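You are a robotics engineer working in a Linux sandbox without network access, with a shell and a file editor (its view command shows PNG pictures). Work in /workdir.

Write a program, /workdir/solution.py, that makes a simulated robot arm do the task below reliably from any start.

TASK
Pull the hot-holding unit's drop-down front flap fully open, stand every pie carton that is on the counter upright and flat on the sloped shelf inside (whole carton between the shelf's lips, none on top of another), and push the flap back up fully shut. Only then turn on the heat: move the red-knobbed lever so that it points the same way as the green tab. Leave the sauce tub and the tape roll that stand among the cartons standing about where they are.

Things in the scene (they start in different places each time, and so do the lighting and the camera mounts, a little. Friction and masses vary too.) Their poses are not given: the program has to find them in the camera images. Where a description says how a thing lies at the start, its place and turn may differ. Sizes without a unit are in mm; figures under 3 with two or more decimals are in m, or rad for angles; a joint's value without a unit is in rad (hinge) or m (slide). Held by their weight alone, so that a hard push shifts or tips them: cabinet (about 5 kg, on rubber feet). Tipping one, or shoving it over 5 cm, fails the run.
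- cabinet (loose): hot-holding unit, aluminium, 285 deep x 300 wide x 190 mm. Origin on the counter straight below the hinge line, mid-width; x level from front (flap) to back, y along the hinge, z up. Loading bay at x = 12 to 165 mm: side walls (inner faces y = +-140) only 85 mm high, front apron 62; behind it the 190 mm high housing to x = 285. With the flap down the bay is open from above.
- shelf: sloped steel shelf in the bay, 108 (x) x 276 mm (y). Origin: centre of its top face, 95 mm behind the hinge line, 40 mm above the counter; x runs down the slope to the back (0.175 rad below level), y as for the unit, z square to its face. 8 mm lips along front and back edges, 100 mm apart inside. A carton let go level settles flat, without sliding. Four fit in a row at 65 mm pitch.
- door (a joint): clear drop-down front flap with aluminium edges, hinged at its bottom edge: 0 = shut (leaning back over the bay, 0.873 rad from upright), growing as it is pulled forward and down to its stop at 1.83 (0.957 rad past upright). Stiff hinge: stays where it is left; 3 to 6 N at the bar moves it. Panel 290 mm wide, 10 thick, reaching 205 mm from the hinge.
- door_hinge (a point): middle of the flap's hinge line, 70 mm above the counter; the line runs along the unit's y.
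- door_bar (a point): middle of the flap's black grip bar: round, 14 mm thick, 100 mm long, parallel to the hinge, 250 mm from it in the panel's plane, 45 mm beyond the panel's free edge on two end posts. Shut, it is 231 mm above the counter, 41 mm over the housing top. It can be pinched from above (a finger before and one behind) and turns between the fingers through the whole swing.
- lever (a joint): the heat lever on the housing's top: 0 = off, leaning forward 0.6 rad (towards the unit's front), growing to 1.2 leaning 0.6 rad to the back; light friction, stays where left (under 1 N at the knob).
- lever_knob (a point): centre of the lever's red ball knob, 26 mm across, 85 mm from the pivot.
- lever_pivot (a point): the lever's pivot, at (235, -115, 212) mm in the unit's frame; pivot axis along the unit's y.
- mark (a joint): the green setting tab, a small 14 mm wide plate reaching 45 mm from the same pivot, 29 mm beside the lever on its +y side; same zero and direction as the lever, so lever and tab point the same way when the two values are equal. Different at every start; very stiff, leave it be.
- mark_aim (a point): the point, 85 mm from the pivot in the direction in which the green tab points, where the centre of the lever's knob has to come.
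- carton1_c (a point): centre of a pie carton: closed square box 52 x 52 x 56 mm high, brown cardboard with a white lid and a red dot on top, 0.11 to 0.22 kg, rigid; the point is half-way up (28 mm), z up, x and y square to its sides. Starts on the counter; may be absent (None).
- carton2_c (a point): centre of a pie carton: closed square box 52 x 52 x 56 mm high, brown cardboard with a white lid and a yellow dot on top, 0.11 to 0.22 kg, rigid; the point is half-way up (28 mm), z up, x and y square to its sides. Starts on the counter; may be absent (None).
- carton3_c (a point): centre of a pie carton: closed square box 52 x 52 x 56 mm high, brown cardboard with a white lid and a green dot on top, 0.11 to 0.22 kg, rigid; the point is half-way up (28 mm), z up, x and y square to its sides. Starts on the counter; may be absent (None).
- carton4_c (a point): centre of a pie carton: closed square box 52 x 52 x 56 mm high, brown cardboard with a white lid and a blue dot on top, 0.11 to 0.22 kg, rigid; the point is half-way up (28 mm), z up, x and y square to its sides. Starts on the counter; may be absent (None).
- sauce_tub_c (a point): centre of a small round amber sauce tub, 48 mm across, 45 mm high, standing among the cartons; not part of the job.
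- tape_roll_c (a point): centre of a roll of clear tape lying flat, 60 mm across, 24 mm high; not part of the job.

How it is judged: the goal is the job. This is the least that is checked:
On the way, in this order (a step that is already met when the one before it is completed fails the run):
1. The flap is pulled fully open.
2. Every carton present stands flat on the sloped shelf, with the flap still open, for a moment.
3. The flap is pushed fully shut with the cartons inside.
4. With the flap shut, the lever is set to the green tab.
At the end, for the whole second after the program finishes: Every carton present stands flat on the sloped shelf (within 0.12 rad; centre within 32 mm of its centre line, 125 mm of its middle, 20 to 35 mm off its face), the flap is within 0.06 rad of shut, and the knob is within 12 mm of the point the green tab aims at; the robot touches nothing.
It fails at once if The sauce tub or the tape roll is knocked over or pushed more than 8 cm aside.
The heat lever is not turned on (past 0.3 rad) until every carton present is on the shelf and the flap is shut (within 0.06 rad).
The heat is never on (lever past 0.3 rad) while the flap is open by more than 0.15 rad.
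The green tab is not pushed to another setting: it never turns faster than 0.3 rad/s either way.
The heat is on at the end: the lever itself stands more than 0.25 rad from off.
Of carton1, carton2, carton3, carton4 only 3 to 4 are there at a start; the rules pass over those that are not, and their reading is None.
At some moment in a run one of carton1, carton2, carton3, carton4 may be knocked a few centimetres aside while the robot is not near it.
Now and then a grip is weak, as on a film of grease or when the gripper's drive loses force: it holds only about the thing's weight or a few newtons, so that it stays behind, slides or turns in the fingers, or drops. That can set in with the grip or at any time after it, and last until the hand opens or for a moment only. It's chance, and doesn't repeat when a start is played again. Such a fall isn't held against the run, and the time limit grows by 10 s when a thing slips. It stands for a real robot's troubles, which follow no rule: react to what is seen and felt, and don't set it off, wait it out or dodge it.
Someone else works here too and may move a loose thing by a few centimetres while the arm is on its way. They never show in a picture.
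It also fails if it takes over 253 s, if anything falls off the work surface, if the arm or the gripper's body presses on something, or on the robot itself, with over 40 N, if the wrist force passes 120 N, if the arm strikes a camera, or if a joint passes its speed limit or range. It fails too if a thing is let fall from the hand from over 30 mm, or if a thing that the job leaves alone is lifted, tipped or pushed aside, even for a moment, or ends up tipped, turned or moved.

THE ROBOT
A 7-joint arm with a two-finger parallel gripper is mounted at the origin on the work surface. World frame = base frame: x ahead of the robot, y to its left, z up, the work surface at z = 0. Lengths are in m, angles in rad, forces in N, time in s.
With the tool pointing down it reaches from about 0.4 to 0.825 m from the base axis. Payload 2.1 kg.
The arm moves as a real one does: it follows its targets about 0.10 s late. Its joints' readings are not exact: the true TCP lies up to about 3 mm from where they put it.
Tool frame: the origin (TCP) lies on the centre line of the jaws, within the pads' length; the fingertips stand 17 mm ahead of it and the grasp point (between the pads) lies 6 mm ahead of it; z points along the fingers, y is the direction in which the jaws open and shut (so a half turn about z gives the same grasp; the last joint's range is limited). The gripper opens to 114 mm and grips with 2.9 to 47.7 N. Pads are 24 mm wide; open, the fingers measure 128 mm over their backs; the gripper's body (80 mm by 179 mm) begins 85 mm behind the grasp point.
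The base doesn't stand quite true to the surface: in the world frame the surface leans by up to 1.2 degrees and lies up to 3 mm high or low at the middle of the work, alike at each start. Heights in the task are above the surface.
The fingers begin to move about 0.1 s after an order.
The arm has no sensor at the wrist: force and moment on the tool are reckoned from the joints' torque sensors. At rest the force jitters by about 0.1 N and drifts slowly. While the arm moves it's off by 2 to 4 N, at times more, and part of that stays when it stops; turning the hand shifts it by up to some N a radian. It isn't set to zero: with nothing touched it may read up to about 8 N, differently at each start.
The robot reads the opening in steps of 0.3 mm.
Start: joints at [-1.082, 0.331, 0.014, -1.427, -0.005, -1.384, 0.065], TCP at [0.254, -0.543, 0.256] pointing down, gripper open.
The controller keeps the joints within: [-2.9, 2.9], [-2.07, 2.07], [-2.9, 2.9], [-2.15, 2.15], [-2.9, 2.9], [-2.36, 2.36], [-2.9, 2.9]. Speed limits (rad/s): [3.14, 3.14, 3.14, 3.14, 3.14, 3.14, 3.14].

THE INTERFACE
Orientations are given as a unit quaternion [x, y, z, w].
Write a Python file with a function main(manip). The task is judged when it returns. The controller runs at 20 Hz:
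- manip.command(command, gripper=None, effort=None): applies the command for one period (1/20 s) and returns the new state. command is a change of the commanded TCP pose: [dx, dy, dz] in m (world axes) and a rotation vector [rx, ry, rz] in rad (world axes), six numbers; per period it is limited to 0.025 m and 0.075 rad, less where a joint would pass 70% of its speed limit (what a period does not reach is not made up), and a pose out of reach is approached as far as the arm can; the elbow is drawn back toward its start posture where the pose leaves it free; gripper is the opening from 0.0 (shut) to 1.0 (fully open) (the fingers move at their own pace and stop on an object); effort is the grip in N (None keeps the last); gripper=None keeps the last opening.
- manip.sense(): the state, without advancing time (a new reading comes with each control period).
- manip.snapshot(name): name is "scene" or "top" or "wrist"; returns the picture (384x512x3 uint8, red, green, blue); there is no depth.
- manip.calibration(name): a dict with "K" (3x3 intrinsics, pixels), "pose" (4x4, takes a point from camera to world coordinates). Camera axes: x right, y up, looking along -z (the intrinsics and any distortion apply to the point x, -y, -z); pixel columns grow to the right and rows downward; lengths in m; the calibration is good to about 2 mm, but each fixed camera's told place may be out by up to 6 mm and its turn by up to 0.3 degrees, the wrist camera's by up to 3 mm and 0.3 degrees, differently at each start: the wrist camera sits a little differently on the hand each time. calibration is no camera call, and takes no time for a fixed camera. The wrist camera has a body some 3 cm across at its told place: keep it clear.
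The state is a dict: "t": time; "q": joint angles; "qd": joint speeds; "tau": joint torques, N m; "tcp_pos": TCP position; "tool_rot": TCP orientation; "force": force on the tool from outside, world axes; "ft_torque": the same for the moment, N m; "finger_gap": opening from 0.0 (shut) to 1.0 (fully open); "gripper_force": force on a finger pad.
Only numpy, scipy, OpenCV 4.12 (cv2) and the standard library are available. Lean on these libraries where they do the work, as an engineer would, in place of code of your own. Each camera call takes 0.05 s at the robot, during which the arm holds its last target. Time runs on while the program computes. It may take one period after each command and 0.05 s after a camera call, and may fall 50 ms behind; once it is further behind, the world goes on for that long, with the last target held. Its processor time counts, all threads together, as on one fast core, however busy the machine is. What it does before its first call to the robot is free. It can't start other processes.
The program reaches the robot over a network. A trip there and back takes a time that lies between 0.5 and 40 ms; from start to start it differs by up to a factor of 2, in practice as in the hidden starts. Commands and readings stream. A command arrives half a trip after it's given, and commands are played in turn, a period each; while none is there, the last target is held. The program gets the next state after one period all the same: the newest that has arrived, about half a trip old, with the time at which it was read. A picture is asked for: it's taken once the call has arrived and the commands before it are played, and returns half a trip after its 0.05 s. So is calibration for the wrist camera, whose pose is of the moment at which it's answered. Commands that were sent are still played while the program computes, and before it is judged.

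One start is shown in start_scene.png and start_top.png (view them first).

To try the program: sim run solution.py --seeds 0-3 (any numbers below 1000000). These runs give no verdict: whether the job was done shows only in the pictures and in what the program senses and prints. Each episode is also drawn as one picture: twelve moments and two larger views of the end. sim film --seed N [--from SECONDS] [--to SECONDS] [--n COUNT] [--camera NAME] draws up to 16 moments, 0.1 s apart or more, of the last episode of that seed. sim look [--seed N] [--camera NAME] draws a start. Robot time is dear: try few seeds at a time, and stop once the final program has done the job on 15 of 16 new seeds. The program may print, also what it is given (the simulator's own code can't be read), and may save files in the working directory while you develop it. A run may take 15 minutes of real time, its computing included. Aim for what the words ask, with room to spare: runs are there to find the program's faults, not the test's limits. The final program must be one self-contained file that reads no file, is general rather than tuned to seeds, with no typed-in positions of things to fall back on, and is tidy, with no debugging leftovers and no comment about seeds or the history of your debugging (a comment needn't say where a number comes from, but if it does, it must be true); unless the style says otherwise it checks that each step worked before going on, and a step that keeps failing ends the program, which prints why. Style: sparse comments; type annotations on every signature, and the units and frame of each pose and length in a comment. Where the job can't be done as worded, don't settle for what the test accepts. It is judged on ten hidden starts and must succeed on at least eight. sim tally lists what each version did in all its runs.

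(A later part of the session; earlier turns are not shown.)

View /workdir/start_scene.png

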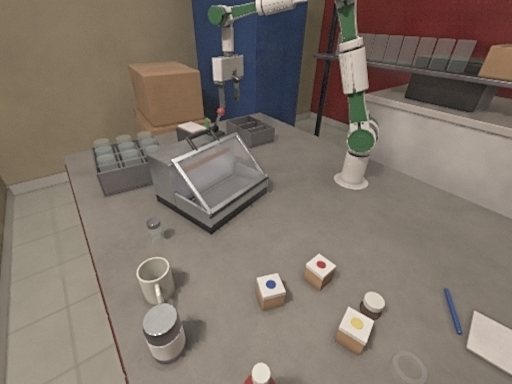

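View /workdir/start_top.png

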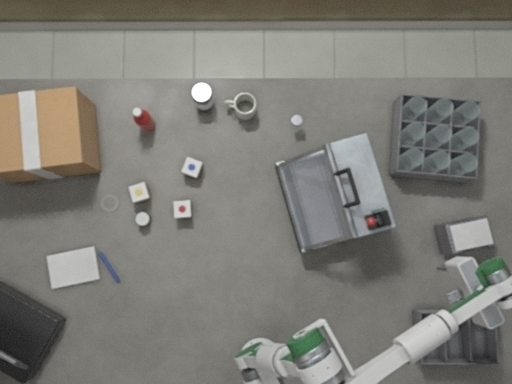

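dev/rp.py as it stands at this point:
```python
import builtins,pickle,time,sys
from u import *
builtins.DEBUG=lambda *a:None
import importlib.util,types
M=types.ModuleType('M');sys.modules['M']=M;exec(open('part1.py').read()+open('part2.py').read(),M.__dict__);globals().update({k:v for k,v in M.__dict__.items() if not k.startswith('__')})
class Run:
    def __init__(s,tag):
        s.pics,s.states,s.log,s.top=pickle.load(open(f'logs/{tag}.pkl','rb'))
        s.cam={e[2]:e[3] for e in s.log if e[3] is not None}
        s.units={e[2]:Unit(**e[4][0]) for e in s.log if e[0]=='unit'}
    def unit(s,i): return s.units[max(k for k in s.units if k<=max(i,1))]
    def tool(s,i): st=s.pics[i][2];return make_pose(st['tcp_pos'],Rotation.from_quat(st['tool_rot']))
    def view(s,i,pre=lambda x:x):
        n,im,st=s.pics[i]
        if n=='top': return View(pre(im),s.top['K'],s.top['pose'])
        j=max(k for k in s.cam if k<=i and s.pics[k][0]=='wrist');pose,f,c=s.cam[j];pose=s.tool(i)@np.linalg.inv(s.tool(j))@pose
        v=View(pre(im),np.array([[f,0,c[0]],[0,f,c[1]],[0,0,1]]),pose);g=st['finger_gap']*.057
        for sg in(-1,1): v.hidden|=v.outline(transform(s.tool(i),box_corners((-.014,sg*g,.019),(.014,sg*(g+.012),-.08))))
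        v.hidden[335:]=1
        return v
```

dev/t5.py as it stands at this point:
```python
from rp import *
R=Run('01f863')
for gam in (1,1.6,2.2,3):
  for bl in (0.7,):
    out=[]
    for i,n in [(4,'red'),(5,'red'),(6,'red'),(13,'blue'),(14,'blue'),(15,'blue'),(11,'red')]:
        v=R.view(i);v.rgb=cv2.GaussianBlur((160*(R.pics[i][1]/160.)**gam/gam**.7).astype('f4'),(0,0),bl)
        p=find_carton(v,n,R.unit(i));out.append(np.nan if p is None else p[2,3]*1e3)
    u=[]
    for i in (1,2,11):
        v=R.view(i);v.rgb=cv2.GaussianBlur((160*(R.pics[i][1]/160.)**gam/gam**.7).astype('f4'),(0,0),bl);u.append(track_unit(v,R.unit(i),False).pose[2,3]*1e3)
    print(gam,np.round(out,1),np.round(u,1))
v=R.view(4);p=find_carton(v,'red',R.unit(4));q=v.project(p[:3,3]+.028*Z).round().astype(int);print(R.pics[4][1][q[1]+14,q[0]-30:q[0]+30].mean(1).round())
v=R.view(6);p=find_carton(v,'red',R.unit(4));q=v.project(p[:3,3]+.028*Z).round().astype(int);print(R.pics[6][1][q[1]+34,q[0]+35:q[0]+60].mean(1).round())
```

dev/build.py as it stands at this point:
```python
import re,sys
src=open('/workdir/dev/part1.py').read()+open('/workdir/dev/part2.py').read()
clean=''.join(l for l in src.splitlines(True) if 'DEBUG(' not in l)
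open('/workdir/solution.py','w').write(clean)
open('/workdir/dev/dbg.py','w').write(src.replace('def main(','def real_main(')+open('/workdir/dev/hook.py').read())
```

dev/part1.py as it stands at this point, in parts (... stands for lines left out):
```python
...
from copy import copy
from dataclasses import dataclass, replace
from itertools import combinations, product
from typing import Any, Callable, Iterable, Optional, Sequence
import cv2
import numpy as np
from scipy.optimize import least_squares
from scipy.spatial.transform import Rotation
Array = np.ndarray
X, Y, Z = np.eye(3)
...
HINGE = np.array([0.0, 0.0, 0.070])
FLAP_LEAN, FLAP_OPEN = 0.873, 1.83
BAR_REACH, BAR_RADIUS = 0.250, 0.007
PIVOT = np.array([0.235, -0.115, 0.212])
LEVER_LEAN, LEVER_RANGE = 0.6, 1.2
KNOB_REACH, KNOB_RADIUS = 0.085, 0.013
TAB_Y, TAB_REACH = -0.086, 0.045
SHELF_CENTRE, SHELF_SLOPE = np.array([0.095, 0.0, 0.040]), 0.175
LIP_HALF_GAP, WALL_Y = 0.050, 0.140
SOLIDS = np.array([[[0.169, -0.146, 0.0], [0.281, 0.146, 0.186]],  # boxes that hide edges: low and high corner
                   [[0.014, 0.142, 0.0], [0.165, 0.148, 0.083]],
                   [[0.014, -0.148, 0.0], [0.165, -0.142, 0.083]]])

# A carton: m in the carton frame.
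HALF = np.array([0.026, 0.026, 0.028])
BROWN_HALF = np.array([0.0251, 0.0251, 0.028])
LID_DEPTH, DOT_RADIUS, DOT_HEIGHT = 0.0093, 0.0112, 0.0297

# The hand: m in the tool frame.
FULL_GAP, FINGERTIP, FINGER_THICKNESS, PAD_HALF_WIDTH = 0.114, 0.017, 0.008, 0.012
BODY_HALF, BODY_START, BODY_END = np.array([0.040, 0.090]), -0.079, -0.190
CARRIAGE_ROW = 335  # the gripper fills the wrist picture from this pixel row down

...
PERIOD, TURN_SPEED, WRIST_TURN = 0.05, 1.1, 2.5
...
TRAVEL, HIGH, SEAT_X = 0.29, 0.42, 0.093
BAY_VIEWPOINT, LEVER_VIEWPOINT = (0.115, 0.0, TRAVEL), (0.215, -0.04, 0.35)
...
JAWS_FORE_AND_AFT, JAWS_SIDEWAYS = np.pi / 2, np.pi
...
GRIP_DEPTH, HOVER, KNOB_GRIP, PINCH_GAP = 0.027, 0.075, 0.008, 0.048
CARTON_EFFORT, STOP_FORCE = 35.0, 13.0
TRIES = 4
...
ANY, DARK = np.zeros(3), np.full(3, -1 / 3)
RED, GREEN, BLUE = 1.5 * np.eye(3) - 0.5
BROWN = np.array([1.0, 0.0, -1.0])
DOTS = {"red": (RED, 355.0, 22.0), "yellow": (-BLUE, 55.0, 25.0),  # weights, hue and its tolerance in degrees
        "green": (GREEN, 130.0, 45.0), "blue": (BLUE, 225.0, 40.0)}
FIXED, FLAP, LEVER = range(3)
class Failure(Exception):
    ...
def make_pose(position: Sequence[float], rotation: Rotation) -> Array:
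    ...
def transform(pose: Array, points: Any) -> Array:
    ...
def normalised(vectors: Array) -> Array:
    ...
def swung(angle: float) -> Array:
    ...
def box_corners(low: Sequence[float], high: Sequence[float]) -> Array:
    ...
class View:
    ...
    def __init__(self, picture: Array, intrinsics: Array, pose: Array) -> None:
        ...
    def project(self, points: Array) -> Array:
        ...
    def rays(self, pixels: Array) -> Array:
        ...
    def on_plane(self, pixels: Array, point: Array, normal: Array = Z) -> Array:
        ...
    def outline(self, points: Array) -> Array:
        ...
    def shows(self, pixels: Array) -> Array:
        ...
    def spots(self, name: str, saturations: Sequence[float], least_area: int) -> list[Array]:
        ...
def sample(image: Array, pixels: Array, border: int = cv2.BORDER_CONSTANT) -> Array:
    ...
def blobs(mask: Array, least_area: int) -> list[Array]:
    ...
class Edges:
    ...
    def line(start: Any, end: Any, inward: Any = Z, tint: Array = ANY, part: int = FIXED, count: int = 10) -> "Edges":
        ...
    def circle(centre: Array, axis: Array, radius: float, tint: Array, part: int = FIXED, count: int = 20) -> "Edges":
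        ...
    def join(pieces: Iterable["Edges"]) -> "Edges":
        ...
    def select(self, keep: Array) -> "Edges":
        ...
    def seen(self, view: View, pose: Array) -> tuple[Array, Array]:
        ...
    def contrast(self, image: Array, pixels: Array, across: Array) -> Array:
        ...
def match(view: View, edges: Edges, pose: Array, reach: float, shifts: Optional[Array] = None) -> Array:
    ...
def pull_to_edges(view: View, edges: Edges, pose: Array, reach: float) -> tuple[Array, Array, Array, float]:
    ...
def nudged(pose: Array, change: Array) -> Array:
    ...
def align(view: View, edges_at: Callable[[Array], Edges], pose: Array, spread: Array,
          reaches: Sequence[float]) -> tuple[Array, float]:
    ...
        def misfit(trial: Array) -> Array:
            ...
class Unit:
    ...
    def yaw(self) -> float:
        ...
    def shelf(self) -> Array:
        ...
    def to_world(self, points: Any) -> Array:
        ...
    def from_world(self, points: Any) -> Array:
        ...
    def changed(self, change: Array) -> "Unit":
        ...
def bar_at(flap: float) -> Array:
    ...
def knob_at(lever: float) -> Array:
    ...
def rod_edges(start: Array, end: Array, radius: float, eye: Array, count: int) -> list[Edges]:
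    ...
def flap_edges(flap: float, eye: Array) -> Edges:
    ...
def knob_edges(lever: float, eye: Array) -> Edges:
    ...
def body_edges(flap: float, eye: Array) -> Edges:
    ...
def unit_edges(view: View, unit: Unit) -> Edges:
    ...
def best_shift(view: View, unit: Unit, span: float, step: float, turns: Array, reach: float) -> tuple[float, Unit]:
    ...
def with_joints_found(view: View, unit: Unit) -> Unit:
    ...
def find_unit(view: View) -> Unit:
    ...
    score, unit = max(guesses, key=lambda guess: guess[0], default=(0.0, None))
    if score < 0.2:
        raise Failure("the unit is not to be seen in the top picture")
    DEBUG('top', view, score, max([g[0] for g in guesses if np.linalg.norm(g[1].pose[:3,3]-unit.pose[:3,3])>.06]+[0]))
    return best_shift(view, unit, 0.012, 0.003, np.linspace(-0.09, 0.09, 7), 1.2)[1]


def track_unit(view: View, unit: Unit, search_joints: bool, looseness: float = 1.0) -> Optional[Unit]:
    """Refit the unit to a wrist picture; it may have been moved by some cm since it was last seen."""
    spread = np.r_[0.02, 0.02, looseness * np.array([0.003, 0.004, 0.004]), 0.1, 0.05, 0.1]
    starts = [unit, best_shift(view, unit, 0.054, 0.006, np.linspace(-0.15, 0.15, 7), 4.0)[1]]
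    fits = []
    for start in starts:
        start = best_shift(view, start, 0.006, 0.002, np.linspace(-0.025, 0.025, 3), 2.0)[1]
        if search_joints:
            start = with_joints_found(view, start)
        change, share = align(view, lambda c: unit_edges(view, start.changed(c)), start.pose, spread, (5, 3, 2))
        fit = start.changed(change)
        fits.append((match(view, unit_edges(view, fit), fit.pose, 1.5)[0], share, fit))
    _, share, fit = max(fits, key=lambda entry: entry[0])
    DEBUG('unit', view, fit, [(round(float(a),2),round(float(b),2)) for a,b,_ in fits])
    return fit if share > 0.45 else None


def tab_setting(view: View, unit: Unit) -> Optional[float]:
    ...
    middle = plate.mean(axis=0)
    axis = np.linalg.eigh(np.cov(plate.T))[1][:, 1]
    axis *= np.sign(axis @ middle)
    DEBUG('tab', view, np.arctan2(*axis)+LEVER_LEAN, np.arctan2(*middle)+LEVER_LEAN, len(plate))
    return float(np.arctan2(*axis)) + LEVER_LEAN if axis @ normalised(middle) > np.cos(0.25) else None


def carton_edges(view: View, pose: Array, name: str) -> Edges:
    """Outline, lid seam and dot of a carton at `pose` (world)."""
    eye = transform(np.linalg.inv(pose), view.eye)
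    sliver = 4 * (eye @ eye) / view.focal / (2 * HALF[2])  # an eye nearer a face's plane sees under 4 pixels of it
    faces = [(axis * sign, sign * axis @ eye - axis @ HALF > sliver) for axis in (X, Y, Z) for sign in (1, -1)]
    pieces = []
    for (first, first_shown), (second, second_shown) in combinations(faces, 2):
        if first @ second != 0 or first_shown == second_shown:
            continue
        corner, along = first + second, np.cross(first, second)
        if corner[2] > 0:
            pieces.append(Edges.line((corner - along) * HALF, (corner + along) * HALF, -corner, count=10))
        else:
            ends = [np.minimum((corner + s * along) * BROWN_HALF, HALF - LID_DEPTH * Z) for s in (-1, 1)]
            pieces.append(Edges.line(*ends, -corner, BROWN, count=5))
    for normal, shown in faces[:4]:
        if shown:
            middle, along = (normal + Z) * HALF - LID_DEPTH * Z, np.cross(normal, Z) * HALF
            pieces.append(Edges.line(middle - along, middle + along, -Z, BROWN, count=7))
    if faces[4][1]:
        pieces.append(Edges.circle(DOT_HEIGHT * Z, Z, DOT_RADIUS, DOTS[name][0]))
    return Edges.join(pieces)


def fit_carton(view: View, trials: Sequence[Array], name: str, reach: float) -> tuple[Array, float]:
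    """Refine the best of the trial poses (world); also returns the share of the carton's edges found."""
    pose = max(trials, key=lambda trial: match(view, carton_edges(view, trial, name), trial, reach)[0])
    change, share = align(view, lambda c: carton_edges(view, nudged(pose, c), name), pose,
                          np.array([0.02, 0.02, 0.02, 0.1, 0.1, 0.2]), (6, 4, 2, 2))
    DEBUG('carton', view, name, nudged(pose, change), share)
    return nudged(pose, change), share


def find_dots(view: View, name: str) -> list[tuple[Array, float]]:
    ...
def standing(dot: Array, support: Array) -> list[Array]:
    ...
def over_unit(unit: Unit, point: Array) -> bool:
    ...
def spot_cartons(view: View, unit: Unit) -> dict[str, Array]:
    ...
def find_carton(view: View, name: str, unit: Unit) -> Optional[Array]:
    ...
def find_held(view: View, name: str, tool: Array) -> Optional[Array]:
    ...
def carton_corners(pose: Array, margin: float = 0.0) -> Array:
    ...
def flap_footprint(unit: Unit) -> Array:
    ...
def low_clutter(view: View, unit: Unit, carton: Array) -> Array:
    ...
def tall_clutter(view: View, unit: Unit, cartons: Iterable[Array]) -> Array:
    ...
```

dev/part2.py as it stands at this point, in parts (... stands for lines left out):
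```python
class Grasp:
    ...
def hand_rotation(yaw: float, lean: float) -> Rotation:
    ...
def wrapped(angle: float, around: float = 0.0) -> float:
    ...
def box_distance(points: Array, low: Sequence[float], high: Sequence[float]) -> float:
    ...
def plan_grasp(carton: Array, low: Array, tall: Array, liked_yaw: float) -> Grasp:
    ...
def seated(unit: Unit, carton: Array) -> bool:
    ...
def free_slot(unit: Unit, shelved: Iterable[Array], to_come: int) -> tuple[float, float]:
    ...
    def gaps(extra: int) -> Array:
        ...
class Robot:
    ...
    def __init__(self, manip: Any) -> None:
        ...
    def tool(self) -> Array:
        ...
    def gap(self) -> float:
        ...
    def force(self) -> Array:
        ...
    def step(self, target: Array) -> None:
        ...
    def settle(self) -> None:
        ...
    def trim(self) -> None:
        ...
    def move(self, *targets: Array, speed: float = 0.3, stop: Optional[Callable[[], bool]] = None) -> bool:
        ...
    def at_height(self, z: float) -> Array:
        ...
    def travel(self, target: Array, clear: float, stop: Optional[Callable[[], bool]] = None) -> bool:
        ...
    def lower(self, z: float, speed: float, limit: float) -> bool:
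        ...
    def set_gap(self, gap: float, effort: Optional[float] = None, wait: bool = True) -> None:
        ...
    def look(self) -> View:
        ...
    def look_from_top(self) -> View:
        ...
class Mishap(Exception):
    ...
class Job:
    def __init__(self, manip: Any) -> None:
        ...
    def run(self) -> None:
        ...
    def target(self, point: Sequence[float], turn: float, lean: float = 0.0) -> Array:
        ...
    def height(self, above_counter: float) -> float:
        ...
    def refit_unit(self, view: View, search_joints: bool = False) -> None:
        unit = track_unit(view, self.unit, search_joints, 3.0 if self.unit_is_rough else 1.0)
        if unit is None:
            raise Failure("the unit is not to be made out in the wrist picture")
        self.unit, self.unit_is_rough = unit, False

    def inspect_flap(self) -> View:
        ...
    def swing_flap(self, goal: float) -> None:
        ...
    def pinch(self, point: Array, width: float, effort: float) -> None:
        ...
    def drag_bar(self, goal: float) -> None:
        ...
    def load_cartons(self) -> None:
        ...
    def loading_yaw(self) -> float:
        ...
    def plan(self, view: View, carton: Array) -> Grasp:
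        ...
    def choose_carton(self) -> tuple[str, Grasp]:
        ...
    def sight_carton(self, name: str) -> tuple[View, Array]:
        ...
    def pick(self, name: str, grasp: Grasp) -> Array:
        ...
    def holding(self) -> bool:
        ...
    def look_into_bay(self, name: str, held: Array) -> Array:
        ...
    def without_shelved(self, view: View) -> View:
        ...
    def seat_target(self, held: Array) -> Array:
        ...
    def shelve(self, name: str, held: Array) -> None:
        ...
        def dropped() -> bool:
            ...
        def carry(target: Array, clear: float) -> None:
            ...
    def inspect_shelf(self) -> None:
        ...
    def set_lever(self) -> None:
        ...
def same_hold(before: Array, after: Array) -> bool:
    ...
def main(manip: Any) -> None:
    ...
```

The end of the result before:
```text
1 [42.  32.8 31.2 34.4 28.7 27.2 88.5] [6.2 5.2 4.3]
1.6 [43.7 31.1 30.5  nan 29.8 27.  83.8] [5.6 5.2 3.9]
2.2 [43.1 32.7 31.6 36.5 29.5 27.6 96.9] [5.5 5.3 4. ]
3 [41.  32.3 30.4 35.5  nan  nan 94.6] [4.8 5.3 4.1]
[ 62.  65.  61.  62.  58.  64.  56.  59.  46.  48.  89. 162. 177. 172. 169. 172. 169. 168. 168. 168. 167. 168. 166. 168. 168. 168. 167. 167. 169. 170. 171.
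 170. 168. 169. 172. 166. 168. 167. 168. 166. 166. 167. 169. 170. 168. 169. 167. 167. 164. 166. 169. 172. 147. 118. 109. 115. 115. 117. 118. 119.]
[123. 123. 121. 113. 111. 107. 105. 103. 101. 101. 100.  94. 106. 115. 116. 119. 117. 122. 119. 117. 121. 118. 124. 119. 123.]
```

```bash
cd /workdir/dev; python3 - <<'E'
s=open('part1.py').read()
a=s.index('def carton_edges');b=s.index('def fit_carton')
t=s[a:b].replace("Edges.line((corner - along) * HALF, (corner + along) * HALF","Edges.line((corner - along) * LID_HALF, (corner + along) * LID_HALF").replace("np.minimum((corner + s * along) * BROWN_HALF, HALF - LID_DEPTH * Z)","np.minimum((corner + s * along) * HALF, LID_HALF - LID_DEPTH * Z)").replace("(normal + Z) * HALF - LID_DEPTH * Z, np.cross(normal, Z) * HALF","(normal + Z) * LID_HALF - LID_DEPTH * Z, np.cross(normal, Z) * LID_HALF")
s=s[:a]+t+s[b:]
s=s.replace("HALF = np.array([0.026, 0.026, 0.028])\nBROWN_HALF = np.array([0.0251, 0.0251, 0.028])","HALF, LID_HALF = np.array([0.026, 0.026, 0.028]), np.array([0.0268, 0.0268, 0.0285])").replace("0.0093, 0.0112, 0.0297","0.0096, 0.0115, 0.0300")
open('part1.py','w').write(s)
E
cat > t5.py <<'E'
from rp import *
R=Run('01f863')
L1,_=pickle.load(open('p1.pkl','rb'));L2,_=pickle.load(open('p2.pkl','rb'));W2=[l for l in L2 if l[0]=='wrist'];W1=[l for l in L1 if l[0]=='wrist']
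mk=lambda l:View(l[1],l[2]['K'],l[2]['pose'])
u=Unit(make_pose((.522,-.086,.004),Rotation.from_euler('zx',[-1.338,-.0175])),1.83,.1)
G=[('red',R.unit(9),[R.view(i) for i in (4,5,6)]),('blue',R.unit(9),[R.view(i) for i in (13,14,15)]),('green',u,[mk(W2[8]),mk(W2[9])]),('yellow',u,[mk(W2[8]),mk(W2[9])]),('green',u,[mk(W1[i]) for i in (10,12,13)]),('green',u,[mk(W2[i]) for i in (17,18,19)])]
obs=[];P=[]
for g,(n,un,vs) in enumerate(G):
    ps=[find_carton(v,n,un) for v in vs];print(n,[np.round(un.from_world(p[:3,3])[2]*1e3,1) for p in ps],ps[-1][:2,2]-un.pose[:2,2])
    P.append(ps[-1])
    for v,p in zip(vs,ps):
        # same corner labelling as the group's pose
        k=max(range(4),key=lambda k:(p[:3,:3]@Rotation.from_rotvec(k*np.pi/2*Z).as_matrix())[:,0]@ps[-1][:3,0]);p=p@make_pose((0,0,0),Rotation.from_rotvec(k*np.pi/2*Z))
        f,t,N,sh=pull_to_edges(v,carton_edges(v,p,n),p,3);obs.append((g,v,n,p,f,t,N))
def res(x):
    M.LID_HALF=np.array([x[0],x[0],x[1]]);M.LID_DEPTH,M.DOT_RADIUS,M.DOT_HEIGHT=x[2:5];M.HALF=np.array([x[5],x[5],.028]);r=[]
    for g,v,n,p,f,t,N in obs:
        e=carton_edges(v,p,n);q=nudged(P[g],x[6+6*g:12+6*g]);r.append(((v.project(transform(q,e.point))-t)*N).sum(1)[f])
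    return np.concatenate(r)
r=least_squares(res,np.r_[.0268,.0285,.0096,.0115,.03,.026,np.zeros(6*len(P))],loss='cauchy',f_scale=.5,x_scale=.01,max_nfev=25);print(r.x[:6]*1e3,np.median(abs(r.fun)))
for g,p in enumerate(P): q=nudged(p,r.x[6+6*g:12+6*g]);print(G[g][1].from_world(q[:3,3]),q[:2,2]-G[g][1].pose[:2,2])
E
python3 t5.py
```

```text
red [np.float64(31.1), np.float64(26.8), np.float64(27.1)] [0.0006 0.0194]
blue [np.float64(27.8), np.float64(27.6), np.float64(27.8)] [ 0.0107 -0.011 ]
green [np.float64(27.4), np.float64(27.4)] [-0.0006  0.0229]
yellow [np.float64(27.2), np.float64(28.1)] [0.0151 0.0208]
green [np.float64(33.6), np.float64(27.2), np.float64(27.6)] [ 0.0184 -0.006 ]
green [np.float64(68.1), np.float64(69.0), np.float64(67.9)] [ 0.0199 -0.1485]
[26.9243 28.6276 10.0869 11.5914 30.229  26.0175] 0.1715429758938925
[-0.3378  0.0991  0.0261] [0.0007 0.0141]
[-0.5862  0.1666  0.0269] [ 0.0091 -0.0077]
[-0.3199  0.1405  0.0264] [0.0009 0.0187]
[-0.3335  0.0173  0.0264] [0.0139 0.0175]
[-0.3224  0.1375  0.0268] [ 0.0206 -0.0026]
[0.1003 0.0966 0.0669] [ 0.0372 -0.14  ]
```

```bash
cd /workdir/dev; python3 - <<'E'
s=open('part1.py').read()
s=s.replace("np.array([0.0268, 0.0268, 0.0285])","np.array([0.0269, 0.0269, 0.0285])").replace("0.0096, 0.0115, 0.0300","0.010, 0.0116, 0.030")
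s=s.replace("search_joints: bool, looseness: float = 1.0)","search_joints: bool, tilt: float)").replace("np.r_[0.02, 0.02, looseness * np.array([0.003, 0.004, 0.004]), 0.1, 0.05, 0.1]","np.array([0.02, 0.02, 0.006, tilt, tilt, 0.1, 0.05, 0.1])")
open('part1.py','w').write(s)
s=open('part2.py').read()
s=s.replace("3.0 if self.unit_is_rough else 1.0","0.012 if self.unit_is_rough else 0.004 if search_joints else 1e-4")
open('part2.py','w').write(s)
E
python3 build.py; cd ..; time sim run dev/dbg.py --seeds 3-6
```

```text
seed 3: ran (150.47 s, 4.27 s of it while the program computed)
  peaks (forces smoothed over 0.04 s; joint_speed as a share of its limit): {'wrist_N': 21.64, 'joint_speed': 0.5}; upsets: ['carton4 knocked at 31.0 s']
  printed:
       4.4 flap at 0.042 rad
      18.9 flap at 1.842 rad
      28.6 the red carton did not come up firmly in the hand
      35.0 the blue carton was moved during the approach
      57.4 on the shelf: red
      81.2 on the shelf: red, blue
      92.2 the green carton did not come up firmly in the hand
      94.1 the green carton is not where it was
     102.0 the green carton did not come up firmly in the hand
     103.9 the green carton is not where it was
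     130.0 on the shelf: red, green, blue
     141.4 the yellow carton did not come up firmly in the hand
     143.3 the yellow carton is not where it was
     149.1 the yellow carton did not come up firmly in the hand
     149.1 stopped: cartons not on the shelf: yellow
    tag 01f863
seed 4: ran (148.81 s, 5.69 s of it while the program computed)
  peaks (forces smoothed over 0.04 s; joint_speed as a share of its limit): {'wrist_N': 18.5, 'joint_speed': 0.5}
  printed:
       4.4 flap at 0.040 rad
      18.9 flap at 1.839 rad
      22.4 the blue carton is not where it was
      24.5 the green carton is not where it was
      45.6 on the shelf: blue
      67.8 on the shelf: green, blue
      93.9 on the shelf: yellow, green, blue
      97.2 the red carton is not where it was
     117.9 on the shelf: red, yellow, green, blue
     121.4 flap at 1.838 rad
     136.2 flap at 0.002 rad
     139.3 lever at 0.117 rad, tab at 0.467 rad, flap at 0.000 rad
     147.1 lever at 0.490 rad, tab at 0.498 rad, flap at 0.001 rad
     147.1 done
    tag 7f46b0
seed 5: ran (114.81 s, 4.22 s of it while the program computed)
  peaks (forces smoothed over 0.04 s; joint_speed as a share of its limit): {'wrist_N': 20.77, 'joint_speed': 0.4}; upsets: ['carton4 knocked at 52.2 s']
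  printed:
       4.2 flap at 0.097 rad
      17.7 flap at 1.835 rad
      40.3 on the shelf: green
      61.6 on the shelf: yellow, green
      85.1 on the shelf: yellow, green, blue
      88.5 flap at 1.832 rad
     102.5 flap at -0.002 rad
     104.3 lever at 0.019 rad, tab at 0.972 rad, flap at -0.006 rad
     113.1 lever at 0.979 rad, tab at 0.964 rad, flap at -0.008 rad
     113.1 done
    tag c0d237
seed 6: ran (72.75 s, 2.27 s of it while the program computed)
  peaks (forces smoothed over 0.04 s; joint_speed as a share of its limit): {'wrist_N': 22.38, 'joint_speed': 0.51}; upsets: ['carton2 knocked at 18.4 s']
  printed:
       4.3 flap at 0.047 rad
      18.2 flap at 1.837 rad
      21.9 the yellow carton is not where it was
      28.8 the blue carton did not come up firmly in the hand
      32.0 the yellow carton is not where it was
      38.8 the blue carton did not come up firmly in the hand
      42.0 the yellow carton is not where it was
      44.2 the blue carton is not where it was
      65.2 on the shelf: blue
      69.2 the yellow carton is not where it was
      70.3 the yellow carton is not where it was
      71.3 the yellow carton is not where it was
      71.3 stopped: cartons not on the shelf: green, yellow
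    tag 7eaaa6
seed 3 drawn, picture: /workdir/pics/film_8_3.png
seed 4 drawn, picture: /workdir/pics/film_8_4.png
seed 5 drawn, picture: /workdir/pics/film_8_5.png
seed 6 drawn, picture: /workdir/pics/film_8_6.png
4 run

real	3m38.394s
user	0m0.041s
sys	0m0.013s
```

```bash
cd /workdir/dev; for t in 01f863 7f46b0 7eaaa6; do echo == $t; grep -v -e drag -e spot -e ' unit ' logs/$t.txt | grep -B4 -e 'not where' -e firmly -e 'was moved' | cut -c1-150; done
```

```text
== 01f863
  25.8 #6 carton red [480.097 220.528  25.492] [0.004 0.03 ] 0.986
  26.3 #7 carton red [479.579 220.948  26.198] [0.017 0.035] 0.981
  27.1 #8 carton red [479.817 220.542  25.64 ] [0.007 0.034] 0.966
  27.1 #8 held [ 0.014 -0.154 16.776] (array([-0.421,  0.278, 37.487]), array([0.034, 0.   ])) 0.052 13.248
  28.6 >>> the red carton did not come up firmly in the hand
  31.2 #10 carton blue [455.386 466.276  20.976] [0.009 0.021] 1.000
  31.2 #10 grasp blue Grasp(yaw=np.float64(-0.2922965426043169), lean=0.0, gap=np.float64(0.078), merit=np.float64(0.910542945935008))
  35.0 #11 carton blue [451.875 476.838  21.459] [0.013 0.009] 0.944
  35.0 >>> the blue carton was moved during the approach
--
  88.9 #33 carton green [606.269 279.12   24.182] [-0.002  0.033] 0.958
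  89.4 #34 carton green [606.631 273.625  30.161] [-0.072  0.331] 0.651
  90.5 #35 carton green [605.787 278.649  44.731] [0.003 0.056] 0.963
  90.5 #35 held [-6.079 -0.871 10.953] (array([-1.019, -0.574, 16.629]), array([0.054, 0.013])) 0.052 34.996
  92.2 >>> the green carton did not come up firmly in the hand
  94.1 #37 carton green [606.184 279.258  24.21 ] [0.017 0.018] 0.694
  94.1 >>> the green carton is not where it was
--
  98.8 #41 carton green [606.539 279.214  24.08 ] [-0.001  0.035] 0.958
  99.3 #42 carton green [606.219 278.61   25.506] [-0.003  0.077] 0.833
 100.3 #43 carton green [603.374 276.062  46.77 ] [0.047 0.168] 0.569
 100.3 #43 held [-1.343 -0.649 15.78 ] False 0.052 34.980
 102.0 >>> the green carton did not come up firmly in the hand
 103.9 #45 carton green [606.836 279.702  23.004] [ 0.008 -0.003] 0.694
 103.9 >>> the green carton is not where it was
--
 138.0 #58 carton yellow [591.511 372.539  23.039] [0.006 0.039] 0.944
 138.5 #59 carton yellow [591.651 371.639  22.868] [-0.009  0.072] 0.907
 139.7 #60 carton yellow [589.423 364.155  51.282] [0.002 0.46 ] 0.581
 139.7 #60 held [-1.929  0.189 16.79 ] False 0.052 34.999
 141.4 >>> the yellow carton did not come up firmly in the hand
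 143.3 #62 carton yellow [591.278 373.529  25.265] [0.007 0.003] 0.694
 143.3 >>> the yellow carton is not where it was
--
 144.3 #64 grasp yellow Grasp(yaw=np.float64(1.6556478205473297), lean=0.0, gap=np.float64(0.078), merit=np.float64(0.5062787583773672))
 146.0 #65 carton yellow [591.41  372.595  22.453] [0.004 0.039] 0.917
 147.9 #66 carton yellow [591.416 372.663  22.84 ] [0.003 0.04 ] 0.972
 148.5 #67 carton yellow [589.804 364.365  30.944] [-0.003  0.461] 0.571
 149.1 >>> the yellow carton did not come up firmly in the hand
== 7f46b0
   3.9 #0 trim [ 1.963  1.511 -2.196] [-0.    -0.     0.002]
   4.4 >>> flap at 0.040 rad
  18.9 >>> flap at 1.839 rad
  22.4 #4 carton blue [504.671 405.845  19.363] [-0.003  0.012] 0.694
  22.4 >>> the blue carton is not where it was
  24.5 #6 carton green [577.125 266.723  22.202] [0.015 0.017] 0.694
  24.5 >>> the green carton is not where it was
--
  93.9 #33 carton blue [ 444.654 -245.877   71.139] [ 0.035 -0.128] 0.811
  93.9 #33 shelf blue [  2.099 -99.64   28.489] [-0.027 -0.004] 0.016
  93.9 >>> on the shelf: yellow, green, blue
  97.2 #35 carton red [681.289 214.823  22.794] [0.023 0.002] 0.694
  97.2 >>> the red carton is not where it was
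== 7eaaa6
   3.8 #0 trim [ 1.978  1.517 -2.198] [-0.    -0.     0.002]
   4.3 >>> flap at 0.047 rad
  18.2 >>> flap at 1.837 rad
  21.9 #4 carton yellow [495.583 459.916  28.045] [ 0.043 -0.036] 0.694
  21.9 >>> the yellow carton is not where it was
  24.2 #6 carton blue [610.113 237.936  24.975] [-0.002  0.022] 1.000
  24.2 #6 grasp blue Grasp(yaw=np.float64(1.7321427759785375), lean=0.0, gap=np.float64(0.078), merit=np.float64(0.9935643746799471))
  25.9 #7 carton blue [609.74  237.775  25.644] [0.001 0.043] 0.778
  27.7 #8 carton blue [609.69  238.246  26.217] [0.003 0.038] 0.792
  28.8 >>> the blue carton did not come up firmly in the hand
  32.0 #11 carton yellow [495.979 459.334  27.585] [ 0.037 -0.004] 0.694
  32.0 >>> the yellow carton is not where it was
  34.2 #13 carton blue [611.096 237.877  25.816] [-0.012  0.031] 1.000
  34.2 #13 grasp blue Grasp(yaw=np.float64(1.7280811206210156), lean=0.0, gap=np.float64(0.078), merit=np.float64(0.9934019084656462))
  35.9 #14 carton blue [610.053 238.226  25.912] [0.012 0.036] 0.833
  37.7 #15 carton blue [610.276 238.328  26.333] [0.007 0.041] 0.806
  38.8 >>> the blue carton did not come up firmly in the hand
  42.0 #18 carton yellow [496.162 459.081  26.57 ] [0.035 0.002] 0.694
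  42.0 >>> the yellow carton is not where it was
  44.2 #20 carton blue [611.759 238.347  25.011] [-0.006  0.005] 0.694
  44.2 >>> the blue carton is not where it was
--
  65.2 #29 carton blue [ 490.027 -237.639   76.561] [ 0.04  -0.128] 0.986
  65.2 #29 shelf blue [ -1.287 -82.286  29.349] [-0.023 -0.009] 0.007
  65.2 >>> on the shelf: blue
  69.2 #31 carton yellow [491.923 458.018  26.346] [0.037 0.01 ] 0.694
  69.2 >>> the yellow carton is not where it was
  70.3 #33 carton yellow [491.961 458.426  27.057] [ 0.037 -0.009] 0.694
  70.3 >>> the yellow carton is not where it was
  71.3 #35 carton yellow [491.959 458.08   26.34 ] [0.036 0.001] 0.694
  71.3 >>> the yellow carton is not where it was
```

```bash
cd /workdir/dev; cat > ov.py <<'E'
from rp import *
ims=[]
for a in sys.argv[1:]:
    t,i=a.split(':');i=int(i);R=Run(t);v=R.view(i)
    es=[e for e in R.log if e[0]=='carton' and e[2]==i]
    c=np.array([290,235]) if not es else v.project(es[0][4][1][:3,3]).astype(int);c=np.clip(c,80,[430,300])-80
    im=cv2.resize(R.pics[i][1][c[1]:c[1]+160,c[0]:c[0]+160],None,fx=3,fy=3,interpolation=cv2.INTER_CUBIC)
    for e in es[:1]:
        n,p=e[4][:2];E=carton_edges(v,p,n);f=pull_to_edges(v,E,p,1.75)[0];px=E.seen(v,p)[0]
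        for q,ok,sh in zip(px,f,v.shows(px)): cv2.circle(im,tuple(np.round((q-c)*3+1).astype(int)),2,(0,0,255) if not sh else (0,255,255) if ok else (255,0,255),-1)
    cv2.putText(im,a,(5,20),0,.6,(255,255,0),2);ims.append(im)
while len(ims)%3: ims.append(ims[0]*0)
save('a.png',np.vstack([np.hstack(ims[r:r+3]) for r in range(0,len(ims),3)]))
E
python3 ov.py 01f863:34 01f863:43 01f863:60 7eaaa6:4 7eaaa6:9 7eaaa6:8
```

View /workdir/dev/a.png

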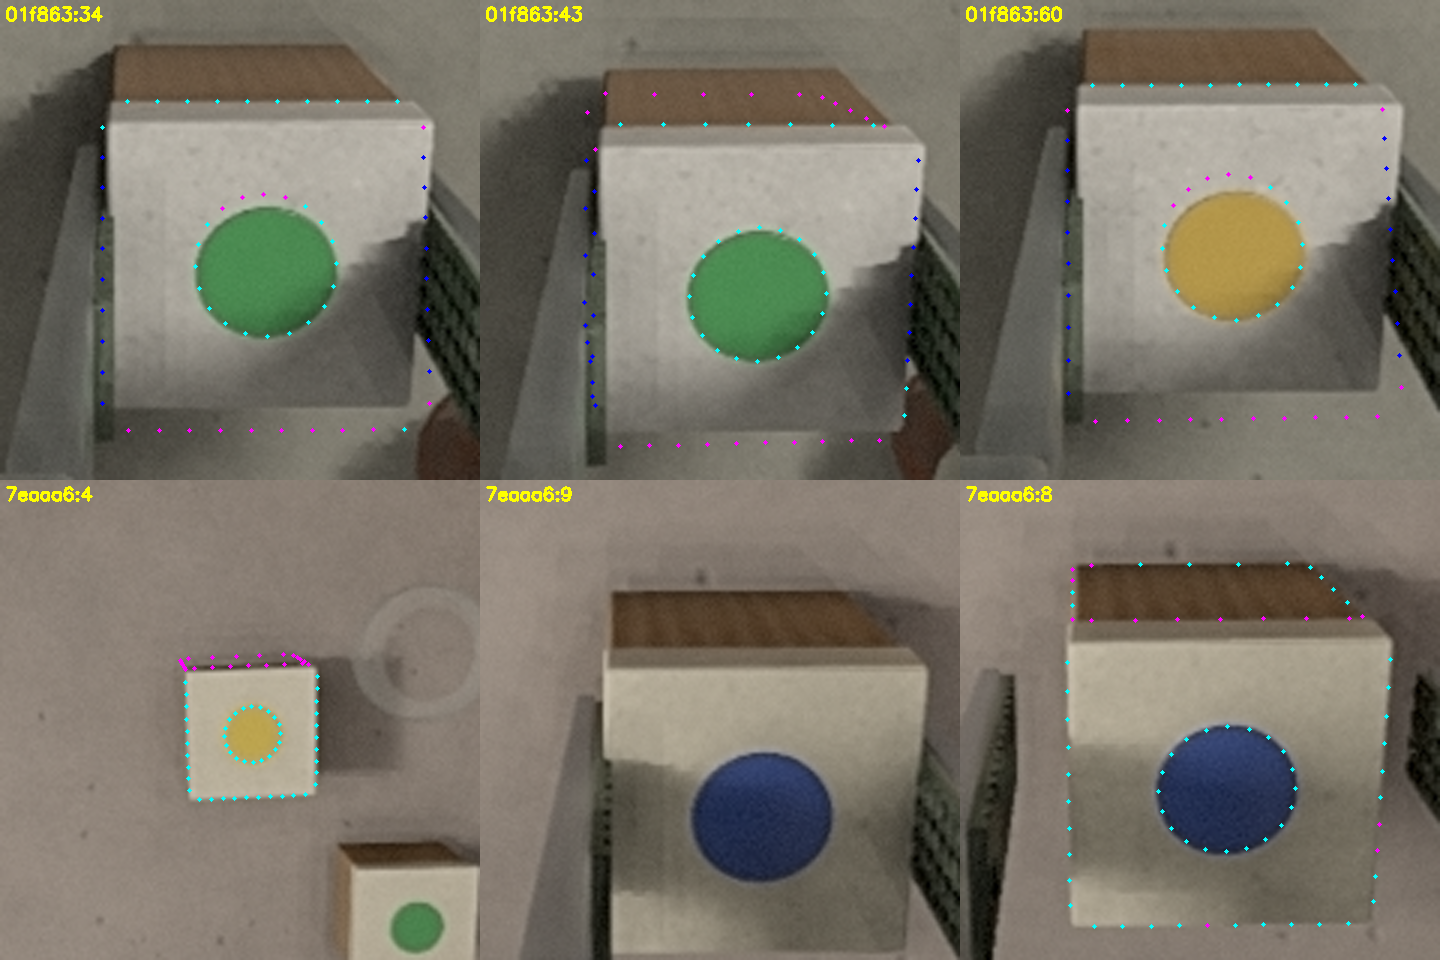

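```bash
cd /workdir/dev; python3 - <<'E'
from rp import *
R=Run('01f863')
for s in R.states:
    if 25.7<s['t']<28.0: print(round(s['t'],2),round(s['tcp_pos'][2]*1e3,1),round(s['finger_gap']*114,1),round(s['gripper_force'],2),s['force'].round(1))
E
grep -v -e drag -e spot  logs/7f46b0.txt | tail -42 | cut -c1-150; grep seat logs/*.txt | cut -c1-80
```

```text
25.74 43.3 78.1 0.0 [-2.2 -2.2  1.8]
25.79 43.3 78.1 0.0 [-2.2 -2.2  1.9]
25.84 43.3 78.1 0.0 [-1.8 -2.4  1.5]
25.94 43.2 78.1 0.0 [-1.8 -2.4  1.8]
25.99 43.2 78.1 0.0 [-1.9 -2.2  1.2]
26.04 43.2 74.9 0.0 [-2.1 -2.4  1.5]
26.09 43.1 69.5 0.0 [-2.  -1.9  1.1]
26.14 43.1 63.2 0.0 [-1.9 -1.7  1.2]
26.19 43.0 56.6 0.0 [-1.8 -1.8  1.4]
26.24 43.0 52.0 35.01 [-2.5 -1.7  2. ]
26.29 43.0 52.0 34.99 [-2.2 -1.6  1.7]
26.34 43.0 52.0 34.99 [-2.1 -1.5  1.9]
26.45 42.9 52.0 15.62 [-2.  -1.4  2.2]
26.5 43.0 52.0 13.51 [-2.  -1.4  1.6]
26.55 43.1 52.0 13.28 [-1.5 -1.9 -0. ]
26.6 43.8 52.0 13.25 [-1.7 -1.9 -0.4]
26.65 46.2 52.0 13.25 [-1.5 -1.7 -2.3]
26.7 49.6 52.0 13.25 [-2.5 -2.7 -2.7]
26.75 53.4 52.0 13.25 [-2.3 -2.2 -3.6]
26.8 57.0 52.0 13.25 [-2.2 -3.2 -2.5]
26.85 60.0 52.0 13.25 [-1.5 -2.  -2.1]
26.9 61.8 52.0 13.25 [-1.2 -2.7 -1.5]
26.95 62.6 52.0 13.25 [-0.7 -1.9 -1.7]
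27.0 62.9 52.0 13.25 [-0.7 -1.9 -2. ]
27.05 62.9 52.0 13.25 [-0.8 -1.7 -1.9]
27.1 63.0 52.0 13.25 [-1.  -1.7 -2. ]
27.15 63.1 52.0 13.25 [-0.7 -2.1 -2.1]
27.25 63.2 52.0 13.25 [-0.8 -2.1 -2.3]
27.3 63.2 52.0 13.25 [-1.2 -2.3 -2.4]
27.35 63.2 52.0 13.25 [-1.  -2.3 -2.2]
27.4 63.2 52.0 13.25 [-1.9 -2.7 -1.8]
27.45 63.2 52.0 13.25 [-4.  -2.2 -0.7]
27.5 62.6 52.0 13.25 [-5.2 -2.2  0.6]
27.55 61.5 52.0 13.25 [-4.3 -1.8  0.1]
27.6 60.0 52.0 13.25 [-3.2 -2.5  0.5]
27.65 58.2 52.0 13.25 [-2.4 -3.4  1.2]
27.7 56.4 52.0 13.25 [-1.5 -3.5  1.6]
27.75 54.5 52.0 13.25 [-1.9 -2.1  1.8]
27.8 52.6 52.0 13.25 [-2.9 -2.4  1.8]
27.85 50.7 52.0 13.25 [-2.2 -2.9  2.9]
27.9 49.1 52.0 13.25 [-1.5 -2.9  3.1]
27.95 48.9 52.0 13.25 [-2.  -3.3  1.4]
 107.0 #42 slot 0.099 0.015
 108.9 #43 carton red [ 634.243 -179.165  142.777] [ 0.017 -0.042] 0.963
 108.9 #43 held (array([ 0.436, -0.206, 16.223]), array([0.036, 0.007])) 0.052 34.981
 108.9 #43 unit [ 516.066 -123.402    2.548    0.002    0.016   -1.322    1.856    0.125] [(0.92, 1.0), (0.92, 1.0)]
 108.9 #43 carton yellow [ 573.222 -212.667   70.566] [ 0.043 -0.122] 0.983
 108.9 #43 carton green [ 507.971 -228.983   70.097] [ 0.054 -0.126] 0.824
 108.9 #43 carton blue [ 452.543 -239.577   78.614] [-0.022 -0.184] 0.569
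 108.9 #43 slot 0.100 0.014
 110.0 #44 carton red [ 636.503 -188.532  151.872] [0.007 0.   ] 0.981
 110.0 #44 held (array([ 0.586, -0.299, 16.072]), array([0.034, 0.01 ])) 0.052 34.981
 110.0 #44 unit [ 515.849 -123.571    3.954    0.002    0.016   -1.321    1.863    0.125] [(0.92, 1.0), (0.92, 1.0)]
 110.0 #44 carton yellow [ 573.567 -212.423   71.362] [ 0.035 -0.124] 0.905
 110.0 #44 carton green [ 508.086 -229.069   70.184] [ 0.055 -0.126] 0.878
 110.0 #44 carton blue [ 445.779 -245.408   71.468] [ 0.044 -0.126] 0.855
 110.0 #44 slot 0.100 0.014
 114.0 #44 seat True [-0.499 -0.655 -3.101]
 117.9 #45 unit [ 516.205 -123.263    1.351    0.002    0.016   -1.321    1.851    0.125] [(0.78, 0.98), (0.78, 0.98)]
 117.9 #45 carton red [ 637.684 -195.213   69.675] [ 0.034 -0.132] 0.770
 117.9 #45 shelf red [ 0.882 99.555 27.978] [-0.023 -0.005] 0.005
 117.9 #45 carton yellow [ 572.536 -212.535   72.832] [ 0.047 -0.122] 0.757
 117.9 #45 shelf yellow [ 1.137 32.129 30.816] [-0.029  0.009] 0.010
 117.9 #45 carton green [ 508.321 -228.858   70.174] [ 0.039 -0.125] 0.972
 117.9 #45 shelf green [  1.589 -34.111  27.802] [-0.028  0.001] 0.008
 117.9 #45 carton blue [ 445.137 -245.629   71.246] [ 0.036 -0.13 ] 0.784
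 117.9 #45 shelf blue [  2.125 -99.486  28.585] [-0.024 -0.003] 0.009
 117.9 >>> on the shelf: red, yellow, green, blue
 121.4 #46 unit [ 516.953 -123.052    2.136    0.002    0.017   -1.32     1.838    0.127] [(0.79, 0.98), (0.79, 0.98)]
 121.4 >>> flap at 1.838 rad
 124.1 #46 trim [1.212 0.773 1.441] [ 0.002 -0.001 -0.   ]
 135.9 #46 trim [-1.375 -0.882 -0.784] [-0.001  0.002 -0.001]
 136.2 #47 unit [ 515.053 -123.626    1.39     0.002    0.017   -1.32     0.002    0.108] [(0.72, 0.92), (0.72, 0.92)]
 136.2 >>> flap at 0.002 rad
 138.0 #48 unit [ 513.45  -122.803    2.153    0.003    0.017   -1.323    0.       0.115] [(0.71, 0.96), (0.71, 0.96)]
 138.0 #48 tab 0.429 0.735 281
 139.3 #49 unit [ 513.371 -123.05     2.095    0.003    0.018   -1.323    0.       0.117] [(0.7, 0.95), (0.7, 0.95)]
 139.3 #49 tab 0.467 0.598 406
 139.3 >>> lever at 0.117 rad, tab at 0.467 rad, flap at 0.000 rad
 144.7 #49 knob [-0.269  2.228  3.249] [-0.345 -0.232  0.588] 0.025
 147.1 #50 unit [ 513.792 -123.393    1.837    0.002    0.018   -1.324    0.001    0.49 ] [(0.71, 0.93), (0.71, 0.93)]
 147.1 #50 tab 0.498 0.745 250
 147.1 >>> lever at 0.490 rad, tab at 0.498 rad, flap at 0.001 rad
 147.1 >>> done
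logs/01f863.txt:  53.6 #19 seat True [ 0.2   -0.103  0.084]
logs/01f863.txt:  77.6 #28 seat True [-1.076 -0.079 -1.602]
logs/01f863.txt: 125.5 #53 seat True [ 1.9   -0.921 -1.606]
logs/7eaaa6.txt:  61.5 #28 seat True [ 0.133 -0.181 -0.574]
logs/7f46b0.txt:  41.7 #14 seat True [ 0.168 -0.139 -0.298]
logs/7f46b0.txt:  64.1 #23 seat True [-1.408  0.159 -1.232]
logs/7f46b0.txt:  90.2 #32 seat True [-0.373 -0.506 -1.279]
logs/7f46b0.txt: 114.0 #44 seat True [-0.499 -0.655 -3.101]
logs/c0d237.txt:  36.6 #10 seat True [ 0.161 -0.063  2.646]
logs/c0d237.txt:  58.4 #19 seat True [ 0.123 -0.082 -0.994]
logs/c0d237.txt:  81.0 #28 seat True [ 0.663 -1.443 -3.123]
```

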